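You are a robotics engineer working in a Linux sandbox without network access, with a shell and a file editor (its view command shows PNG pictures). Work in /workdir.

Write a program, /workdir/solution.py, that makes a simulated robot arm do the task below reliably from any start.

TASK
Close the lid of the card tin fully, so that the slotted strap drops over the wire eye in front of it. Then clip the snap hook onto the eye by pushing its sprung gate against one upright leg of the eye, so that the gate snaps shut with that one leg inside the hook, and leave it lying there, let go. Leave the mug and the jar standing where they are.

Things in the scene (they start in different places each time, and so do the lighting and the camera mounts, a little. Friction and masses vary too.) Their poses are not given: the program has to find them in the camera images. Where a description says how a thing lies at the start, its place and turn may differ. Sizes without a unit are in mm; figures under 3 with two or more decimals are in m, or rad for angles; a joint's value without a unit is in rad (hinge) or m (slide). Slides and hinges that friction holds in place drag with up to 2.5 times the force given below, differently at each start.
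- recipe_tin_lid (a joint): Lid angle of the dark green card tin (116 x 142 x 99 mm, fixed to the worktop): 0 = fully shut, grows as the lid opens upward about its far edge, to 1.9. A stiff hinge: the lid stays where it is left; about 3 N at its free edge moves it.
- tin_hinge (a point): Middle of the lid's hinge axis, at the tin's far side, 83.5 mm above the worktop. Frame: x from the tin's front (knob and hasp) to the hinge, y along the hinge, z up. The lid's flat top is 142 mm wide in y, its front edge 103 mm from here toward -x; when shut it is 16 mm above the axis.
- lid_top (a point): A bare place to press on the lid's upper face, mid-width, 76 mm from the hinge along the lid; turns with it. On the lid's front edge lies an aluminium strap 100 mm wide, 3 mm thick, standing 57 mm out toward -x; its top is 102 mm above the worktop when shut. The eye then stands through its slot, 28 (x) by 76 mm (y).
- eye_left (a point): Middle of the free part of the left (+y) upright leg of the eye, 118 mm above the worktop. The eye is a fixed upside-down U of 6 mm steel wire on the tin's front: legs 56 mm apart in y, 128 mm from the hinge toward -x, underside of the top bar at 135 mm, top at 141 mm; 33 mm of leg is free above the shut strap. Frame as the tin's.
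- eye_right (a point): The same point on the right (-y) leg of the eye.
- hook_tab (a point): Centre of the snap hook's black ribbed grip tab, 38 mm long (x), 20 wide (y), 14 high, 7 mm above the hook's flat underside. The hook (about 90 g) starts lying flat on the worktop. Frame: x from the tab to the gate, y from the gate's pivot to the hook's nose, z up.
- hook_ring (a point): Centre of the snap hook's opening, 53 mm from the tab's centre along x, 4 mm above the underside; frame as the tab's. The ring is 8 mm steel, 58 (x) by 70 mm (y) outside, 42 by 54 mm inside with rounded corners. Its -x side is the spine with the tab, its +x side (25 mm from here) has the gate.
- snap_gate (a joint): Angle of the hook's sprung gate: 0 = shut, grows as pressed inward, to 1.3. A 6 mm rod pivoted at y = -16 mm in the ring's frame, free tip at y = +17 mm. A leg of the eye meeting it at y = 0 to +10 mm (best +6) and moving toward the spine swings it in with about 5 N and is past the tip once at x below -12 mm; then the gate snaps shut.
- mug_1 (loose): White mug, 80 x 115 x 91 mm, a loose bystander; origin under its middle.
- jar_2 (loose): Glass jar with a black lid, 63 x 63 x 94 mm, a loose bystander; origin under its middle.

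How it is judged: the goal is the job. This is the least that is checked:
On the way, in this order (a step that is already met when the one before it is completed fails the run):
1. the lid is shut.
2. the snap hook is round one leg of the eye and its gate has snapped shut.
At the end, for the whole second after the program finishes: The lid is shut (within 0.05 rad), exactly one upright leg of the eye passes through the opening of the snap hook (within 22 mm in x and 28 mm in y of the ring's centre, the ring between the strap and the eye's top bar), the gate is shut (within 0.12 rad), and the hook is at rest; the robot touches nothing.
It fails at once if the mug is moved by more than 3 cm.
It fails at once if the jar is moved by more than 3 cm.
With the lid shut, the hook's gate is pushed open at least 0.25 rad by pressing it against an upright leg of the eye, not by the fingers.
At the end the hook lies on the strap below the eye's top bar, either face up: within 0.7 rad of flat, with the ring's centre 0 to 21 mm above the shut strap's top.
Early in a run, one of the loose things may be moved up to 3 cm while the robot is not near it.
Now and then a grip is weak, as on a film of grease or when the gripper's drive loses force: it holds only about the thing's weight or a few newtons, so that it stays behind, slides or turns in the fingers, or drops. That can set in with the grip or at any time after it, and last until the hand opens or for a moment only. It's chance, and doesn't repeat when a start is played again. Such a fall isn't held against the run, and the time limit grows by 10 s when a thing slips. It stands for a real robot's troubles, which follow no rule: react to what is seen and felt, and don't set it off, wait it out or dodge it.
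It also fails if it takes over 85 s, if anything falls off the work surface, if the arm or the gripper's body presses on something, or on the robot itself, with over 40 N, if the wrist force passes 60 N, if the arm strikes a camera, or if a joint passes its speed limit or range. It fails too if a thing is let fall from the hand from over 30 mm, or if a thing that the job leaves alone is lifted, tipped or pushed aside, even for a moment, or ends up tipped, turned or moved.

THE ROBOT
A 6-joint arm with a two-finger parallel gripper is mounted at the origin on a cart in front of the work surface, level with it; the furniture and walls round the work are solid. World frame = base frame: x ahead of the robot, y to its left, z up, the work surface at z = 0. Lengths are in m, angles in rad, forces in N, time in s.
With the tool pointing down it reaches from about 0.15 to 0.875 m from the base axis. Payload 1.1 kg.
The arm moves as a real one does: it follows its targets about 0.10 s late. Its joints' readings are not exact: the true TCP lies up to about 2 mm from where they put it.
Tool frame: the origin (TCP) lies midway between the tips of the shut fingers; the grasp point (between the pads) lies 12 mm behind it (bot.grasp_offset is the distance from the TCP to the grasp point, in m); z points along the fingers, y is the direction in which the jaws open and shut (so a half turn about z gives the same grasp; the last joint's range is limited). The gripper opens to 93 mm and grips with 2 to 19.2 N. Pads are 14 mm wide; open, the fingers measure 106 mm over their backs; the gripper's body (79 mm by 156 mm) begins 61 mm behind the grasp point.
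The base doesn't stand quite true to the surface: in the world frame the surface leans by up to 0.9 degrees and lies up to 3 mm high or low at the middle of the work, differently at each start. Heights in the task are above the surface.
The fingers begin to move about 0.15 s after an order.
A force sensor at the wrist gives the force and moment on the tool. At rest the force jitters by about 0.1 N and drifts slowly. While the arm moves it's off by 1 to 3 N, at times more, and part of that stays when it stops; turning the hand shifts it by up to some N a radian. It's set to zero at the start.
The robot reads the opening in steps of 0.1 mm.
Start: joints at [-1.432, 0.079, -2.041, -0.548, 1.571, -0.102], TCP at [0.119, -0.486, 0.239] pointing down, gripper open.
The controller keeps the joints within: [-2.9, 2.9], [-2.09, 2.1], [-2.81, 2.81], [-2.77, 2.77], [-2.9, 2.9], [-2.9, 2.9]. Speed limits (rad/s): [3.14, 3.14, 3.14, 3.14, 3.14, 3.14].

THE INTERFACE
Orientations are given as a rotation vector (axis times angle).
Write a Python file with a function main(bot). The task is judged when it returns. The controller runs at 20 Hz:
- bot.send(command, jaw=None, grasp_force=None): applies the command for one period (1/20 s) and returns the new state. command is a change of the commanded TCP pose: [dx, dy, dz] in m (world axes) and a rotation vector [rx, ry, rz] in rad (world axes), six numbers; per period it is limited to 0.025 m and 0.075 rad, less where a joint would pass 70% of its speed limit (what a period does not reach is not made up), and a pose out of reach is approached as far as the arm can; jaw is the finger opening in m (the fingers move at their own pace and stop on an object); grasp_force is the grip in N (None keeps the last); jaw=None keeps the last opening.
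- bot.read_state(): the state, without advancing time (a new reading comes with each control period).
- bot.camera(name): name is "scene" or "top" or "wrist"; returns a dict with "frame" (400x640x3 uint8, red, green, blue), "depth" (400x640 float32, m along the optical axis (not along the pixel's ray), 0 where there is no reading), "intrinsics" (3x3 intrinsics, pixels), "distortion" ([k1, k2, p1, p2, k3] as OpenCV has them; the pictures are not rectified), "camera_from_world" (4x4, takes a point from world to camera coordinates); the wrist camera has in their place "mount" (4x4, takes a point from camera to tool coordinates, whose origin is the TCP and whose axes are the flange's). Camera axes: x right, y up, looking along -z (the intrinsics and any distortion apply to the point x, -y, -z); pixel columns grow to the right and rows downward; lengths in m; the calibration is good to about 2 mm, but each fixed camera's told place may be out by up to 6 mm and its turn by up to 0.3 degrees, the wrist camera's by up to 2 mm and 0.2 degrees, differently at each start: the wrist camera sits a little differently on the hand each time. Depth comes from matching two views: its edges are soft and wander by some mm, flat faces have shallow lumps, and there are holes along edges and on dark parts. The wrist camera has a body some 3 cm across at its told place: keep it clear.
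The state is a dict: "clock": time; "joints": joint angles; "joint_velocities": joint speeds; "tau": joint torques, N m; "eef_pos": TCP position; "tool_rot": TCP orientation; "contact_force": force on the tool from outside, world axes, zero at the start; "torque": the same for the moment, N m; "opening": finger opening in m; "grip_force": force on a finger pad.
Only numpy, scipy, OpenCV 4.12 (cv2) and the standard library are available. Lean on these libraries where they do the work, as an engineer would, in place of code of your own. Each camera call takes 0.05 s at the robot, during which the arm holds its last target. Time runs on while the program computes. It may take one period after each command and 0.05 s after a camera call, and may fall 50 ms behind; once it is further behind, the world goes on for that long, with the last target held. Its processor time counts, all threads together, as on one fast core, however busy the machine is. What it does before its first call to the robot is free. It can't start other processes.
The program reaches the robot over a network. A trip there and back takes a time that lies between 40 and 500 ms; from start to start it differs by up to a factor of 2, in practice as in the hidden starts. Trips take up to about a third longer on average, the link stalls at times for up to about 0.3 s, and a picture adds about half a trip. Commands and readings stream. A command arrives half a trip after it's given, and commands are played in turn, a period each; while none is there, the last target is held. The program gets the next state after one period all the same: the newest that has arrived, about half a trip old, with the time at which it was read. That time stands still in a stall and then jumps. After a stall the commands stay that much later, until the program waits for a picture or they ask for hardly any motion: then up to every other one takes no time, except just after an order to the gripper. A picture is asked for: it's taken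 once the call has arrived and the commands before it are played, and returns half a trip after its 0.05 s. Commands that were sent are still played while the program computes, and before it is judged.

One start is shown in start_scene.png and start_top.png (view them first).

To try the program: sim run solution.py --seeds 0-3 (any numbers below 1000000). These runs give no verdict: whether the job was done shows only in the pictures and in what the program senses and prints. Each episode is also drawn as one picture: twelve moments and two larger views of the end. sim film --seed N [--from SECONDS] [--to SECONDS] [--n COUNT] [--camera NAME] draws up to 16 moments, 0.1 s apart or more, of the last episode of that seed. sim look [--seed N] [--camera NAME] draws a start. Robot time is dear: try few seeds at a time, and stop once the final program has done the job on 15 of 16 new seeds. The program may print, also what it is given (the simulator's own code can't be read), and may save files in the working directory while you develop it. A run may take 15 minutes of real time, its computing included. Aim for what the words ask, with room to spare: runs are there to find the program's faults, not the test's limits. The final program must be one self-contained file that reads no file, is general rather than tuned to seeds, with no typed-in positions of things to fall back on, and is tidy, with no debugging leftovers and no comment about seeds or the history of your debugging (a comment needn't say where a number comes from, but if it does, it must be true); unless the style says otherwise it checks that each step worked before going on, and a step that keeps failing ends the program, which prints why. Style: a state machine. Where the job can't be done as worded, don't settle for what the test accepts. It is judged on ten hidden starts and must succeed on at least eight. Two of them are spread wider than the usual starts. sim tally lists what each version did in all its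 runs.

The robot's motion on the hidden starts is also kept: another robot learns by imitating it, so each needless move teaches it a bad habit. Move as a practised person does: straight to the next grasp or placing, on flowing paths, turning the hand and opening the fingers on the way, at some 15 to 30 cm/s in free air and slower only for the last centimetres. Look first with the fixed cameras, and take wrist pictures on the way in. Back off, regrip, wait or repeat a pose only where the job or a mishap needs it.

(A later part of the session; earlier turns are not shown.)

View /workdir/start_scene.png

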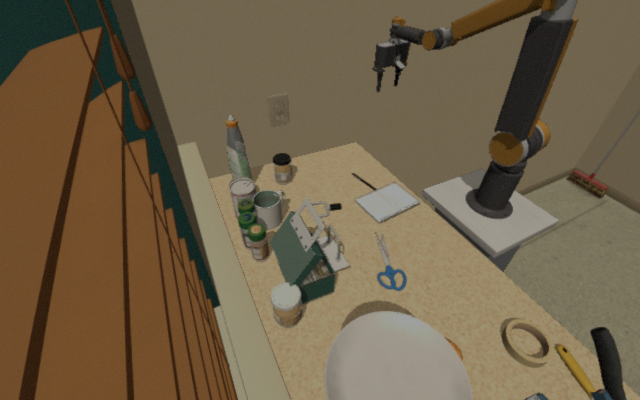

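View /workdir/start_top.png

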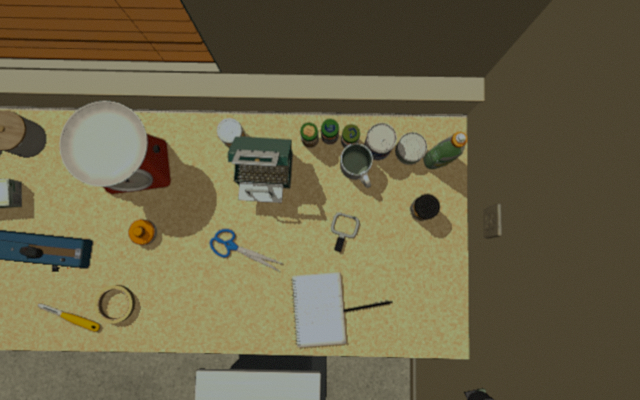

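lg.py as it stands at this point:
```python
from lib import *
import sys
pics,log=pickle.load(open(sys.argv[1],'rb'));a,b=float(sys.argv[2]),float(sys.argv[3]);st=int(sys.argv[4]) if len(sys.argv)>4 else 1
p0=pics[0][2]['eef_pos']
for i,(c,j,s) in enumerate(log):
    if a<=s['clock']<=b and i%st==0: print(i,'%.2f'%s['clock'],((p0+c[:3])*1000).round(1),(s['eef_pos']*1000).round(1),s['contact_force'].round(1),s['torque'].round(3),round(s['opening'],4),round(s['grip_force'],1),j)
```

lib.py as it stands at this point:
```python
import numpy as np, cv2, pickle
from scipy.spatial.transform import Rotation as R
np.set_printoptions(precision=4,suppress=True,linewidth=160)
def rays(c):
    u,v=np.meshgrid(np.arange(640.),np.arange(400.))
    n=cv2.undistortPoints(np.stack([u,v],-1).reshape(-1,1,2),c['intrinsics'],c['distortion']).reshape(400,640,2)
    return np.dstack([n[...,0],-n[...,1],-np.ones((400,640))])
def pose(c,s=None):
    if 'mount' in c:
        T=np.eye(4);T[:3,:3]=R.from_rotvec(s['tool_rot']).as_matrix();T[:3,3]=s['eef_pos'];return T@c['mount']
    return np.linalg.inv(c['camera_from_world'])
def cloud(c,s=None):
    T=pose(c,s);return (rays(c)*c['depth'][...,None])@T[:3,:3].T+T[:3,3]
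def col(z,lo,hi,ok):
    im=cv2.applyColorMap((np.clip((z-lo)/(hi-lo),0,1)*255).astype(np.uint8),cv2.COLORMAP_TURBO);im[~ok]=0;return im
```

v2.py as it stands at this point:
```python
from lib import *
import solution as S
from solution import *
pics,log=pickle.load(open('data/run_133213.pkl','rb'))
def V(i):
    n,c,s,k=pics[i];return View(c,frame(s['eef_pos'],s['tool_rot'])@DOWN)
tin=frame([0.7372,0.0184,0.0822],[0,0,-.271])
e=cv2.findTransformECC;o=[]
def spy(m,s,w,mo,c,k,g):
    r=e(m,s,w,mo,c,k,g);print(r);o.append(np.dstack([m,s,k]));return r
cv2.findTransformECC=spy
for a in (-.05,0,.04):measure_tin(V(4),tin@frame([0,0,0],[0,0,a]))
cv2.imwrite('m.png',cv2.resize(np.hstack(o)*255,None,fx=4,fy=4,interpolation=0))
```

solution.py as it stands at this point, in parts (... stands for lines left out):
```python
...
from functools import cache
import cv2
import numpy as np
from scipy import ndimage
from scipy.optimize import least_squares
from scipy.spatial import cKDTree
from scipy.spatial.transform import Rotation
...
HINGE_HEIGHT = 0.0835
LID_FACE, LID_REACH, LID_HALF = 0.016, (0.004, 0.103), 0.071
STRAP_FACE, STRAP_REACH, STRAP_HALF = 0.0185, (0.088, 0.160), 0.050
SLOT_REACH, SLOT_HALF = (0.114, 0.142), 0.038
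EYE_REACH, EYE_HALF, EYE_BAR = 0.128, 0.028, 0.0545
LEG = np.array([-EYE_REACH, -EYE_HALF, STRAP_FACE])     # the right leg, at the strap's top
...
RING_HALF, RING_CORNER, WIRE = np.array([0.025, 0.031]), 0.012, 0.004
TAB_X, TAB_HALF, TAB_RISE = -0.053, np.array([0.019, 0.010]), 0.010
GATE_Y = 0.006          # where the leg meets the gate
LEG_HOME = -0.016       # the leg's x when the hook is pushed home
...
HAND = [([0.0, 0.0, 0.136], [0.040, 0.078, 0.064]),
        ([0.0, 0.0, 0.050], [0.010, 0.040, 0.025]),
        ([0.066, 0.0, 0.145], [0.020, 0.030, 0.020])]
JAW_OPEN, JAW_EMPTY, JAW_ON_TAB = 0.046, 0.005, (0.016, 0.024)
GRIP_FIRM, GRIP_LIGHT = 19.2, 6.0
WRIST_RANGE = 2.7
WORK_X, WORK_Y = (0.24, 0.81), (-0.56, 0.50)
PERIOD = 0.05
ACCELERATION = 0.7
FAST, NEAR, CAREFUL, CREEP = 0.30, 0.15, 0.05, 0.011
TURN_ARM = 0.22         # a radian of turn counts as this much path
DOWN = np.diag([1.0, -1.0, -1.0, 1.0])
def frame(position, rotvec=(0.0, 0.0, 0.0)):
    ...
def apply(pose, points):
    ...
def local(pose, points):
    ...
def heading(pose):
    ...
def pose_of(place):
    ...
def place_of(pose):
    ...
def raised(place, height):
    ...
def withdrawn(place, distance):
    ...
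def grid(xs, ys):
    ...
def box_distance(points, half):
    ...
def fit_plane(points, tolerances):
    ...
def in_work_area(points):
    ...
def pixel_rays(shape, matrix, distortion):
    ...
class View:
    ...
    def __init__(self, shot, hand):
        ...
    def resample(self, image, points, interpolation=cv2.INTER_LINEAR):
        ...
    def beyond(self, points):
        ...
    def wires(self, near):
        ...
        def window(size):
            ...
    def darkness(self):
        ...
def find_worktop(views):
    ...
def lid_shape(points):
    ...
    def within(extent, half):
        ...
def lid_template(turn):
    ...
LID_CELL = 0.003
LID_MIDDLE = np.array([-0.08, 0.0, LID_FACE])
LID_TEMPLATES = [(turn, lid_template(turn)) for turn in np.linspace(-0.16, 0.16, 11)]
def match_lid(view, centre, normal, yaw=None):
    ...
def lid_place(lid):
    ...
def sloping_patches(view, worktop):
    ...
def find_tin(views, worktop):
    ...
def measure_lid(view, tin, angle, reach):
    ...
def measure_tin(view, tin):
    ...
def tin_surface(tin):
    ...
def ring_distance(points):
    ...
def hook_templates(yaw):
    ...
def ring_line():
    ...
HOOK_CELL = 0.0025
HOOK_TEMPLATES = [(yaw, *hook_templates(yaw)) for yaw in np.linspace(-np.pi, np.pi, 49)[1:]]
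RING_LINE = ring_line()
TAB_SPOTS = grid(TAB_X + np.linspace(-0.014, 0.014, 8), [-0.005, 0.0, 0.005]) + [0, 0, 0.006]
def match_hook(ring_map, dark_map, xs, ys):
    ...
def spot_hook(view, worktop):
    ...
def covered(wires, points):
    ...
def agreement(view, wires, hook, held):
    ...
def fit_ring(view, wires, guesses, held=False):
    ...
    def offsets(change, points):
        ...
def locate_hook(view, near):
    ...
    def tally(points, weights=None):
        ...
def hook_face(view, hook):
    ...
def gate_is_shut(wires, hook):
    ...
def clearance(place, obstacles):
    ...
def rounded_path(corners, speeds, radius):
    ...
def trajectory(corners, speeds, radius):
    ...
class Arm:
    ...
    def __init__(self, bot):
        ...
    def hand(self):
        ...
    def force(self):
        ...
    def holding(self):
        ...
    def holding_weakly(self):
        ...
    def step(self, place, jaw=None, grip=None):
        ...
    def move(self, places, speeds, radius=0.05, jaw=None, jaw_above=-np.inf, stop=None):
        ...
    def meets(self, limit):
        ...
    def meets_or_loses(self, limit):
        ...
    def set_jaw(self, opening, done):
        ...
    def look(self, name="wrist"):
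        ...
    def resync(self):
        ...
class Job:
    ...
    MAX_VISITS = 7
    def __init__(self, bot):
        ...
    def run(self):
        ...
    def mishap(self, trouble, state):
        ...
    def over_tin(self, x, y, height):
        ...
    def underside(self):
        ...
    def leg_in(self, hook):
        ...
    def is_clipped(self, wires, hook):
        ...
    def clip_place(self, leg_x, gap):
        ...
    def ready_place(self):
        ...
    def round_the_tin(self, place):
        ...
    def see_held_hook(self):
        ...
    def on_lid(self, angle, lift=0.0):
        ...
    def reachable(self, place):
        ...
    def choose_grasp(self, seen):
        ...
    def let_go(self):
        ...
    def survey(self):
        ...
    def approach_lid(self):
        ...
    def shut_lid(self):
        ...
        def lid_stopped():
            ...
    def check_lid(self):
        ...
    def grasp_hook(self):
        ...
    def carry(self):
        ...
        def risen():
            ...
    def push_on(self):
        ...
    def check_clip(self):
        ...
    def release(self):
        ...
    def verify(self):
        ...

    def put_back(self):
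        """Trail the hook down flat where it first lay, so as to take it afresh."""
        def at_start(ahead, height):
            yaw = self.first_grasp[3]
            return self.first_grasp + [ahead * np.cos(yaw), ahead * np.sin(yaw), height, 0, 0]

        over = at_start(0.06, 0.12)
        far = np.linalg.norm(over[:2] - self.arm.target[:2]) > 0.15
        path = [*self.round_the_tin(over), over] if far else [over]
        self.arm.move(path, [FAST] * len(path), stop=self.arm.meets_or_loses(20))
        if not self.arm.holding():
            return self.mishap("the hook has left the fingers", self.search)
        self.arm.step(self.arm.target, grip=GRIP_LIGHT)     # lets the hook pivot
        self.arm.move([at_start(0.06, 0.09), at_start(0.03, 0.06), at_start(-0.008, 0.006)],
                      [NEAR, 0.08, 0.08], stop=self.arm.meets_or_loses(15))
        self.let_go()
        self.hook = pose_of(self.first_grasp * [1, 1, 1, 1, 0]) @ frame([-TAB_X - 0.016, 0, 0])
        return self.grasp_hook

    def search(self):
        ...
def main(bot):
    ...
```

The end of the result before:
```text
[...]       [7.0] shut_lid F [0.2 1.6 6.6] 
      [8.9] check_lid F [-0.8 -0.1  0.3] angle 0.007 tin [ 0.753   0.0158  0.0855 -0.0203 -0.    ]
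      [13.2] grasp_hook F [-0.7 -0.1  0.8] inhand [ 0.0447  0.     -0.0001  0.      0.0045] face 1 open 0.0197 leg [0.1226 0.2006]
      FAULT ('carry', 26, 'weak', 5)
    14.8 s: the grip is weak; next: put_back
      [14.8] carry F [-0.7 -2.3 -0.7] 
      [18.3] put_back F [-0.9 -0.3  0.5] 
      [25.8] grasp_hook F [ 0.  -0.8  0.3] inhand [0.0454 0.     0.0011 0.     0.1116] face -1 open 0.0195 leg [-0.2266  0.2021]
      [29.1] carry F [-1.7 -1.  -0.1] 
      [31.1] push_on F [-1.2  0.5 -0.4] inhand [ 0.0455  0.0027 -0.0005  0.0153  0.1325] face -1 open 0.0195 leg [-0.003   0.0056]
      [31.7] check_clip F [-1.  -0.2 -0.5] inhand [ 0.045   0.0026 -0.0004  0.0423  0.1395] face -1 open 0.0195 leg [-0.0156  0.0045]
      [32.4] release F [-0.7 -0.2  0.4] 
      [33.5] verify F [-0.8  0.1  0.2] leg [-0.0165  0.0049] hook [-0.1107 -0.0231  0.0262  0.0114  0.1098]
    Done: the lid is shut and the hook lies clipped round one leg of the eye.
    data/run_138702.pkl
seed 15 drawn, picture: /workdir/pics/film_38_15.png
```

```bash
cd /workdir; sed -i 's/over = at_start(0.06, 0.12)/over = at_start(0.08, 0.12)/; s/\[at_start(0.06, 0.09), at_start(0.03, 0.06), at_start(-0.008, 0.006)\]/[at_start(0.08, 0.085), at_start(0.025, 0.06), at_start(-0.008, 0.006)]/' solution.py; awk 'length>100' solution.py; sim run solution.py --seeds 100-107
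```

```text
seed 100: ran (21.86 s, 1.0 s of it while the program computed)
  peaks (forces smoothed over 0.04 s; joint_speed as a share of its limit): {'wrist_N': 36.45, 'joint_speed': 0.35}
  printed:
    Done: the lid is shut and the hook lies clipped round one leg of the eye.
seed 101: ran (20.98 s, 0.88 s of it while the program computed)
  peaks (forces smoothed over 0.04 s; joint_speed as a share of its limit): {'wrist_N': 15.29, 'joint_speed': 0.36}
  printed:
    Done: the lid is shut and the hook lies clipped round one leg of the eye.
seed 102: ran (19.96 s, 0.82 s of it while the program computed)
  peaks (forces smoothed over 0.04 s; joint_speed as a share of its limit): {'wrist_N': 16.84, 'joint_speed': 0.23}
  printed:
    Done: the lid is shut and the hook lies clipped round one leg of the eye.
seed 103: ran (20.57 s, 0.74 s of it while the program computed)
  peaks (forces smoothed over 0.04 s; joint_speed as a share of its limit): {'wrist_N': 22.5, 'joint_speed': 0.24}
  printed:
    Done: the lid is shut and the hook lies clipped round one leg of the eye.
seed 104: ran (19.43 s, 0.68 s of it while the program computed)
  peaks (forces smoothed over 0.04 s; joint_speed as a share of its limit): {'wrist_N': 15.76, 'joint_speed': 0.31}
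  printed:
    Done: the lid is shut and the hook lies clipped round one leg of the eye.
seed 105: ran (19.97 s, 0.88 s of it while the program computed)
  peaks (forces smoothed over 0.04 s; joint_speed as a share of its limit): {'wrist_N': 18.28, 'joint_speed': 0.25}
  printed:
    Done: the lid is shut and the hook lies clipped round one leg of the eye.
seed 106: ran (21.06 s, 0.87 s of it while the program computed)
  peaks (forces smoothed over 0.04 s; joint_speed as a share of its limit): {'wrist_N': 14.84, 'joint_speed': 0.24}
  printed:
    Done: the lid is shut and the hook lies clipped round one leg of the eye.
seed 107: ran (19.47 s, 0.88 s of it while the program computed)
  peaks (forces smoothed over 0.04 s; joint_speed as a share of its limit): {'wrist_N': 19.69, 'joint_speed': 0.24}
  printed:
    Done: the lid is shut and the hook lies clipped round one leg of the eye.
seed 100 drawn, picture: /workdir/pics/film_46_100.png
seed 101 drawn, picture: /workdir/pics/film_46_101.png
seed 102 drawn, picture: /workdir/pics/film_46_102.png
seed 103 drawn, picture: /workdir/pics/film_46_103.png
seed 104 drawn, picture: /workdir/pics/film_46_104.png
seed 105 drawn, picture: /workdir/pics/film_46_105.png
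seed 106 drawn, picture: /workdir/pics/film_46_106.png
seed 107 drawn, picture: /workdir/pics/film_46_107.png
8 run
```

```bash
cd /workdir; cat > ends.py <<'E'
import cv2,numpy as np,sys
o=[cv2.resize(cv2.imread(f)[675:],(900,338),interpolation=cv2.INTER_AREA) for f in sys.argv[1:]]
cv2.imwrite('m.png',np.vstack([np.hstack(o[i:i+2]) for i in range(0,len(o),2)]))
E
python3 ends.py pics/film_46_10*.png; cat solution.py trace.py rec.py > t.py; sim run t.py --seeds 100 | tee o; f=$(grep -o 'data/run.*pkl' o); python3 lg.py $f 5 7.6
```

View /workdir/m.png

```text
seed 100: ran (21.59 s, 0.68 s of it while the program computed)
  peaks (forces smoothed over 0.04 s; joint_speed as a share of its limit): {'wrist_N': 36.59, 'joint_speed': 0.36}
  printed:
      [0.6] survey F [-0.  0.  0.] angle 0.947 tin [ 0.7424  0.0485  0.0841 -0.3044  0.    ] hook [ 0.58   -0.255   0.0069  0.2618 -0.    ]
      [5.0] approach_lid F [0.2 1.  0.3] angle 0.955 tin [ 0.7424  0.0317  0.0754 -0.4149  0.    ]
      [7.0] shut_lid F [-14.5   1.4  26. ] 
      [8.8] check_lid F [0.8 0.5 0.2] angle 0.003 tin [ 0.7417  0.0392  0.0816 -0.3599 -0.    ]
      [13.4] grasp_hook F [ 0.3  1.  -0. ] inhand [ 0.0449  0.     -0.0007  0.      0.0135] face 1 open 0.0198 leg [0.1023 0.2694]
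      [15.6] carry F [ 1.6  1.2 -1.2] 
      [17.7] push_on F [-1.6 -1.1 -0.1] inhand [ 0.0445  0.0004 -0.0004 -0.0083  0.023 ] face 1 open 0.0198 leg [0.0026 0.007 ]
      [18.3] check_clip F [ 0.4  0.5 -0.8] inhand [ 0.0447  0.0004 -0.0004 -0.0147  0.0219] face 1 open 0.0198 leg [-0.0166  0.0063]
      [19.0] release F [0.4 0.5 0.1] 
      [20.2] verify F [0.4 0.6 0.1] leg [-0.0175  0.0062] hook [-0.1104 -0.0343  0.0237 -0.0039  0.0129]
    Done: the lid is shut and the hook lies clipped round one leg of the eye.
    data/run_186216.pkl
seed 100 drawn, picture: /workdir/pics/film_47_100.png
1 run
75 5.07 [733.   21.9 171.6] [733.8  22.2 174.2] [0.2 0.8 0.2] [ 0.017 -0.014  0.001] 0.0005 0.0 None
76 5.10 [731.5  21.7 170.1] [733.8  22.1 174.1] [0.3 0.7 0.2] [ 0.007 -0.004 -0.003] 0.0005 0.0 None
77 5.15 [729.   21.3 167.7] [733.8  21.9 173.8] [0.5 0.7 0.5] [ 0.011 -0.01   0.005] 0.0005 0.0 None
78 5.22 [725.8  20.8 164.5] [733.8  21.6 173.6] [0.3 0.6 0.4] [ 0.012 -0.006 -0.008] 0.0005 0.0 None
79 5.28 [722.5  20.3 161.3] [733.8  21.5 173.5] [0.3 0.5 0.3] [ 0.014 -0.01  -0.002] 0.0005 0.0 None
80 5.33 [719.3  19.8 158. ] [733.7  21.5 173.4] [0.5 0.6 0.3] [ 0.019 -0.025 -0.003] 0.0005 0.0 None
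81 5.36 [716.   19.3 154.8] [733.7  21.4 173.3] [0.2 0.7 0.4] [ 0.014 -0.015  0.001] 0.0005 0.0 None
82 5.41 [712.8  18.8 151.6] [733.4  21.3 172.7] [0.2 0.6 0.5] [ 0.01  -0.035 -0.002] 0.0005 0.0 None
83 5.48 [709.5  18.3 148.4] [731.4  21.  169.5] [0.6 0.8 0.4] [ 0.016 -0.031  0.008] 0.0005 0.0 None
84 5.50 [706.3  18.  145. ] [730.6  20.9 168.6] [0.4 0.8 0.6] [ 0.021 -0.034 -0.004] 0.0005 0.0 None
85 5.53 [703.1  18.5 141. ] [729.3  20.8 167. ] [0.5 0.6 0.2] [ 0.023 -0.029  0.008] 0.0005 0.0 None
86 5.58 [700.1  19.7 136.7] [726.3  20.3 164. ] [0.7 0.2 0.3] [ 0.019 -0.017 -0.001] 0.0005 0.0 None
87 5.65 [696.8  21.1 132.8] [721.5  19.6 159.7] [0.1 0.8 0.3] [ 0.006 -0.001 -0.   ] 0.0005 0.0 None
88 5.73 [693.2  22.7 129.1] [717.   18.8 155.9] [1.3 0.5 0.8] [ 0.017 -0.018 -0.007] 0.0005 0.0 None
89 5.79 [689.9  24.2 125.2] [713.5  18.3 152.7] [0.8 0.4 0.5] [ 0.012 -0.012 -0.004] 0.0005 0.0 None
90 5.84 [686.9  25.5 121. ] [710.5  17.9 149.9] [3.7 1.2 4.1] [ 0.26  -0.639 -0.018] 0.0005 3.1 None
91 5.89 [684.2  26.7 116.5] [709.3  18.2 149.2] [4.4 3.4 6.5] [ 0.509 -0.58  -0.017] 0.0005 2.7 None
92 5.94 [681.8  27.8 111.8] [707.2  18.4 147.5] [3.5 2.9 8.5] [ 0.493 -0.478 -0.012] 0.0005 3.0 None
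93 5.99 [679.7  28.7 107. ] [704.4  18.8 144.4] [ 2.3  2.8 10. ] [ 0.365 -0.233 -0.011] 0.0005 3.3 None
94 6.03 [677.9  29.5 102. ] [701.7  19.4 141.3] [ 1.4  1.9 11. ] [ 0.308 -0.061 -0.003] 0.0005 3.4 None
95 6.08 [676.3  30.2  97.5] [698.2  20.5 137.3] [-0.4  1.8 10.5] [ 0.254  0.124 -0.013] 0.0005 3.5 None
96 6.13 [675.2  30.5  94.6] [694.6  21.8 133.2] [-1.7  1.  11.4] [ 0.23   0.388 -0.006] 0.0005 3.6 None
97 6.18 [674.6  30.6  93.2] [691.2  23.2 128.9] [-2.3  1.9 10.6] [ 0.222  0.529 -0.006] 0.0005 3.6 None
98 6.23 [674.4  30.6  92.7] [687.9  24.4 124.8] [-3.2  1.7 10.3] [ 0.198  0.752 -0.008] 0.0005 3.5 None
99 6.28 [674.2  30.7  92.2] [685.7  25.3 121.3] [-3.6  1.9 10.2] [ 0.172  0.841 -0.008] 0.0005 3.5 None
100 6.33 [673.9  30.7  91.8] [683.2  26.3 116.6] [-4.7  1.8 10.3] [ 0.198  0.988 -0.005] 0.0005 3.6 None
101 6.38 [673.7  30.7  91.3] [680.8  27.3 111.4] [-5.1  1.1  9.9] [ 0.231  1.088 -0.002] 0.0005 3.6 None
102 6.42 [673.5  30.7  90.8] [678.5  28.1 106. ] [-4.7  1.9  7.5] [ 0.267  0.931 -0.007] 0.0005 3.2 None
103 6.49 [673.2  30.7  90.3] [676.6  28.8 100.7] [-1.2  2.   5.3] [ 0.247  0.326 -0.012] 0.0005 2.5 None
104 6.53 [673.   30.7  89.9] [676.   29.   98.8] [-0.5  1.7  4.6] [ 0.272  0.154 -0.016] 0.0005 2.3 None
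105 6.57 [672.7  30.7  89.4] [675.9  29.   98.1] [-3.7  1.4 11.4] [ 0.211  0.782 -0.023] 0.0005 6.0 None
106 6.62 [672.5  30.7  88.9] [676.  29.  98.] [-7.5  1.3 14.4] [ 0.159  1.475 -0.028] 0.0005 6.9 None
107 6.69 [672.2  30.7  88.4] [676.  29.  98.] [-9.2  1.5 16.8] [ 0.168  1.813 -0.02 ] 0.0005 8.1 None
108 6.74 [671.9  30.7  88. ] [676.   29.   97.9] [-10.2   1.3  18.4] [ 0.163  1.99  -0.017] 0.0005 8.9 None
109 6.79 [671.7  30.7  87.5] [676.   29.   97.9] [-11.2   1.3  19.9] [ 0.158  2.149 -0.021] 0.0005 9.7 None
110 6.84 [671.4  30.7  87. ] [676.   29.   97.9] [-12.    1.3  21.5] [ 0.149  2.317 -0.02 ] 0.0005 10.5 None
111 6.88 [671.2  30.6  86.6] [676.   29.   97.9] [-12.9   1.4  22.9] [ 0.163  2.445 -0.024] 0.0005 11.1 None
112 6.93 [670.9  30.6  86.1] [676.   29.   97.9] [-13.7   1.4  24.4] [ 0.155  2.595 -0.025] 0.0005 11.9 None
113 6.98 [670.6  30.6  85.6] [676.   29.   97.8] [-14.5   1.4  26. ] [ 0.168  2.761 -0.025] 0.0005 12.7 None
114 7.03 [670.8  30.6  86.4] [676.   29.   97.8] [-15.4   1.3  27.6] [ 0.158  2.898 -0.028] 0.0005 13.5 None
115 7.09 [671.2  30.4  88.6] [676.1  29.   97.8] [-16.3   1.3  29.2] [ 0.157  3.087 -0.024] 0.0005 14.4 None
116 7.13 [672.   30.   92.4] [676.1  29.   97.8] [-16.3   1.2  29.7] [ 0.153  3.077 -0.027] 0.0005 14.5 None
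117 7.17 [673.   29.6  97.6] [676.1  29.   97.8] [-16.4   1.2  30.3] [ 0.17   3.093 -0.027] 0.0005 14.9 None
118 7.24 [674.3  29.  104.3] [676.1  29.   97.8] [-17.1   1.2  31.7] [ 0.164  3.193 -0.027] 0.0005 15.6 None
119 7.29 [675.7  28.4 111.1] [676.1  29.   97.7] [-17.3   1.2  32.7] [ 0.165  3.256 -0.02 ] 0.0005 16.1 0.046
120 7.33 [677.   27.8 118. ] [676.1  29.   97.8] [-16.    1.4  31.2] [ 0.161  3.019 -0.018] 0.0005 15.5 None
121 7.38 [678.2  27.3 124.9] [676.   29.   97.8] [-11.5   1.3  25.4] [ 0.167  2.224 -0.025] 0.0005 12.6 None
122 7.44 [678.7  27.1 131.9] [675.8  29.   98.1] [ 2.3  1.3 11.4] [ 0.165 -0.286 -0.009] 0.0005 5.6 None
123 7.47 [678.1  27.4 138.9] [675.4  29.   98.2] [5.4 1.3 4.7] [ 0.087 -0.812  0.008] 0.0005 2.2 None
124 7.52 [676.   28.4 145.5] [674.1  29.   98.3] [2.5 0.5 1.4] [ 0.027 -0.228  0.002] 0.0005 0.6 None
125 7.57 [671.9  30.3 151.3] [672.1  28.7  99.5] [ 0.7  0.5 -0.7] [ 0.021  0.026 -0.007] 0.0005 0.0 None
```

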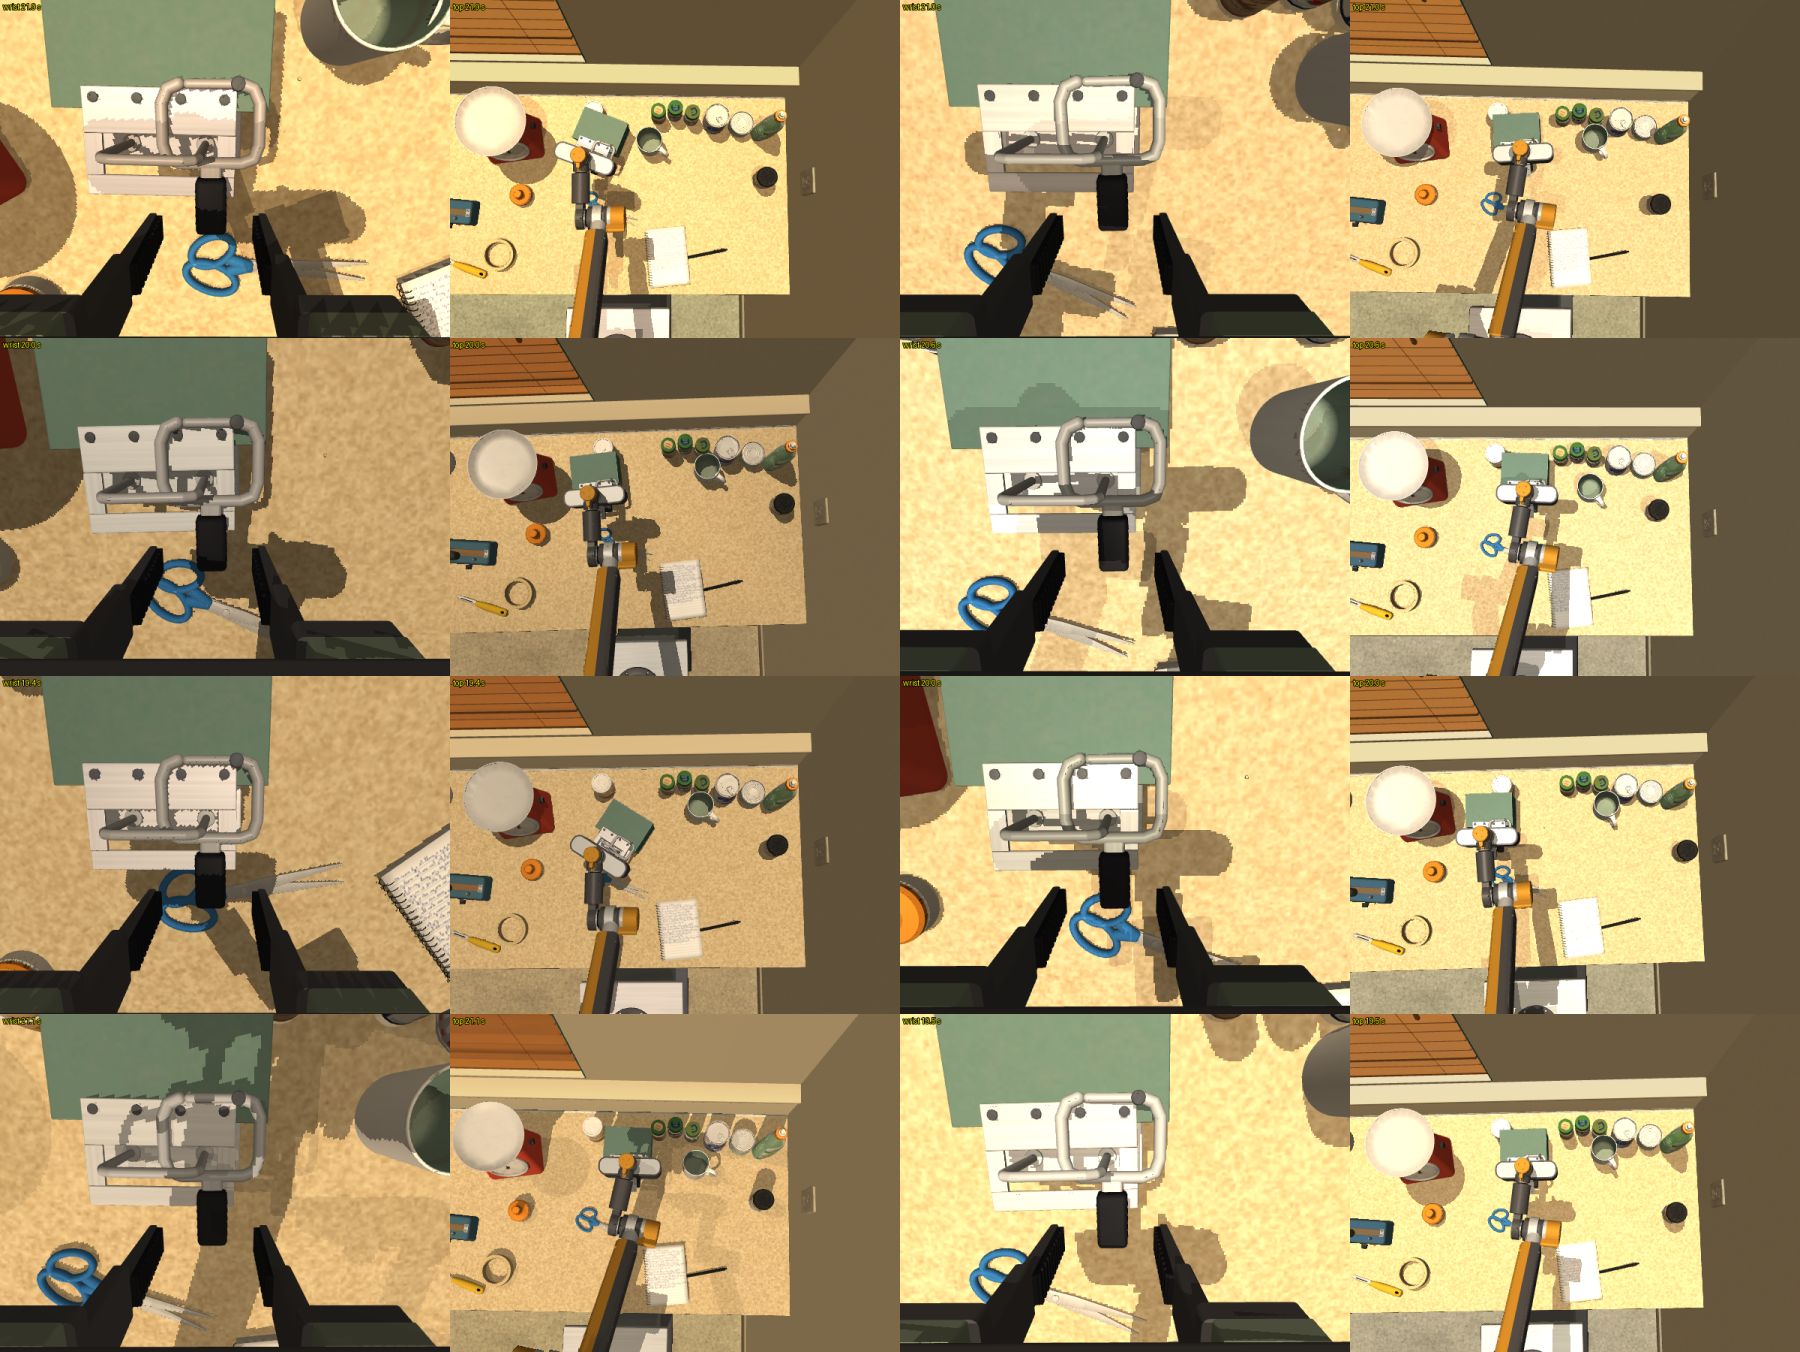

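```bash
cd /workdir; cat > v2.py <<'E'
from lib import *
import solution as S
from solution import *
e=cv2.findTransformECC;o=[]
def spy(m,s,w,mo,c,k,g):
    r=e(m,s,w,mo,c,k,g);print('  ecc',r[0],r[1].ravel());o.append(np.dstack([cv2.warpAffine(m,r[1],m.shape[::-1]),s,k]));return r
cv2.findTransformECC=spy
ml=S.match_lid
for f in ('186216','138702','154576','132157'):
    pics,log=pickle.load(open('data/run_%s.pkl'%f,'rb'))
    def V(i):
        n,c,s,k=pics[i];return View(c,frame(s['eef_pos'],s['tool_rot'])@DOWN)
    top=V(0);wt=find_worktop([top,V(1)]);l=find_tin([V(1),top],wt);t0=frame(l[:3],[0,0,l[3]])
    lid=t0@frame([0,0,0],[0,l[4],0]);sc,m=ml(V(2),apply(lid,[-.05,0,.016]),lid[:3,2],l[3]);print(l,sc,lid_place(m))
    print(lid_place(measure_lid(V(2),t0,l[4],.05)));print(place_of(measure_tin(V(3),t0)[0]))
cv2.imwrite('m.png',cv2.resize((np.vstack([np.hstack(o[::2]),np.hstack(o[1::2])])*255).clip(0,255).astype('u1'),None,fx=2.2,fy=2.2,interpolation=0))
E
python3 v2.py
```

View /workdir/m.png

```text
[ 0.7424  0.0485  0.0841 -0.3044  0.9473] 0.547454833984375 [ 0.7448  0.0361  0.0744 -0.3781  0.9564]
  ecc 0.95753564913946 [ 0.998   0.0635 -6.3873 -0.0635  0.998   6.59  ]
[ 0.7424  0.0317  0.0754 -0.4149  0.9545]
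  ecc 0.9855327649701878 [ 1.     -0.0011  1.2107  0.0011  1.      1.1114]
[ 0.7414  0.0383  0.0816 -0.367  -0.    ]
[ 0.7452  0.0223  0.084  -0.0004  0.9654] 0.5451816916465759 [ 0.7542  0.0148  0.0842 -0.0208  0.9471]
  ecc 0.9373684862122799 [ 1.      0.0041 -0.59   -0.0041  1.     -0.2155]
[ 0.754   0.0138  0.0844 -0.0232  0.9471]
  ecc 0.9787216497113385 [ 1.      0.0015  1.1445 -0.0015  1.      2.2441]
[ 0.753   0.0181  0.0855 -0.0022 -0.    ]
[ 0.6746 -0.0841  0.0837 -0.1986  0.8929] 0.6018672585487366 [ 0.6836 -0.0938  0.078  -0.1964  0.8768]
  ecc 0.9968919667777716 [ 1.     -0.0033 -0.0223  0.0033  1.     -0.0135]
[ 0.6836 -0.0931  0.0782 -0.1942  0.8768]
  ecc 0.9841552019625165 [ 1.     -0.0047  2.3806  0.0047  1.     -0.2584]
[ 0.6818 -0.0918  0.0799 -0.1935 -0.    ]
[0.6945 0.0997 0.0835 0.1044 0.7774] 0.5681893825531006 [0.7002 0.095  0.0826 0.1113 0.7422]
  ecc 0.9985375819785829 [ 1.     -0.0076  1.6297  0.0076  1.     -2.5818]
[0.701  0.0938 0.082  0.1169 0.7422]
  ecc 0.9832468506461784 [ 1.     -0.0039  2.4093  0.0039  1.     -0.3514]
[ 0.6981  0.0942  0.0832  0.1087 -0.    ]
```

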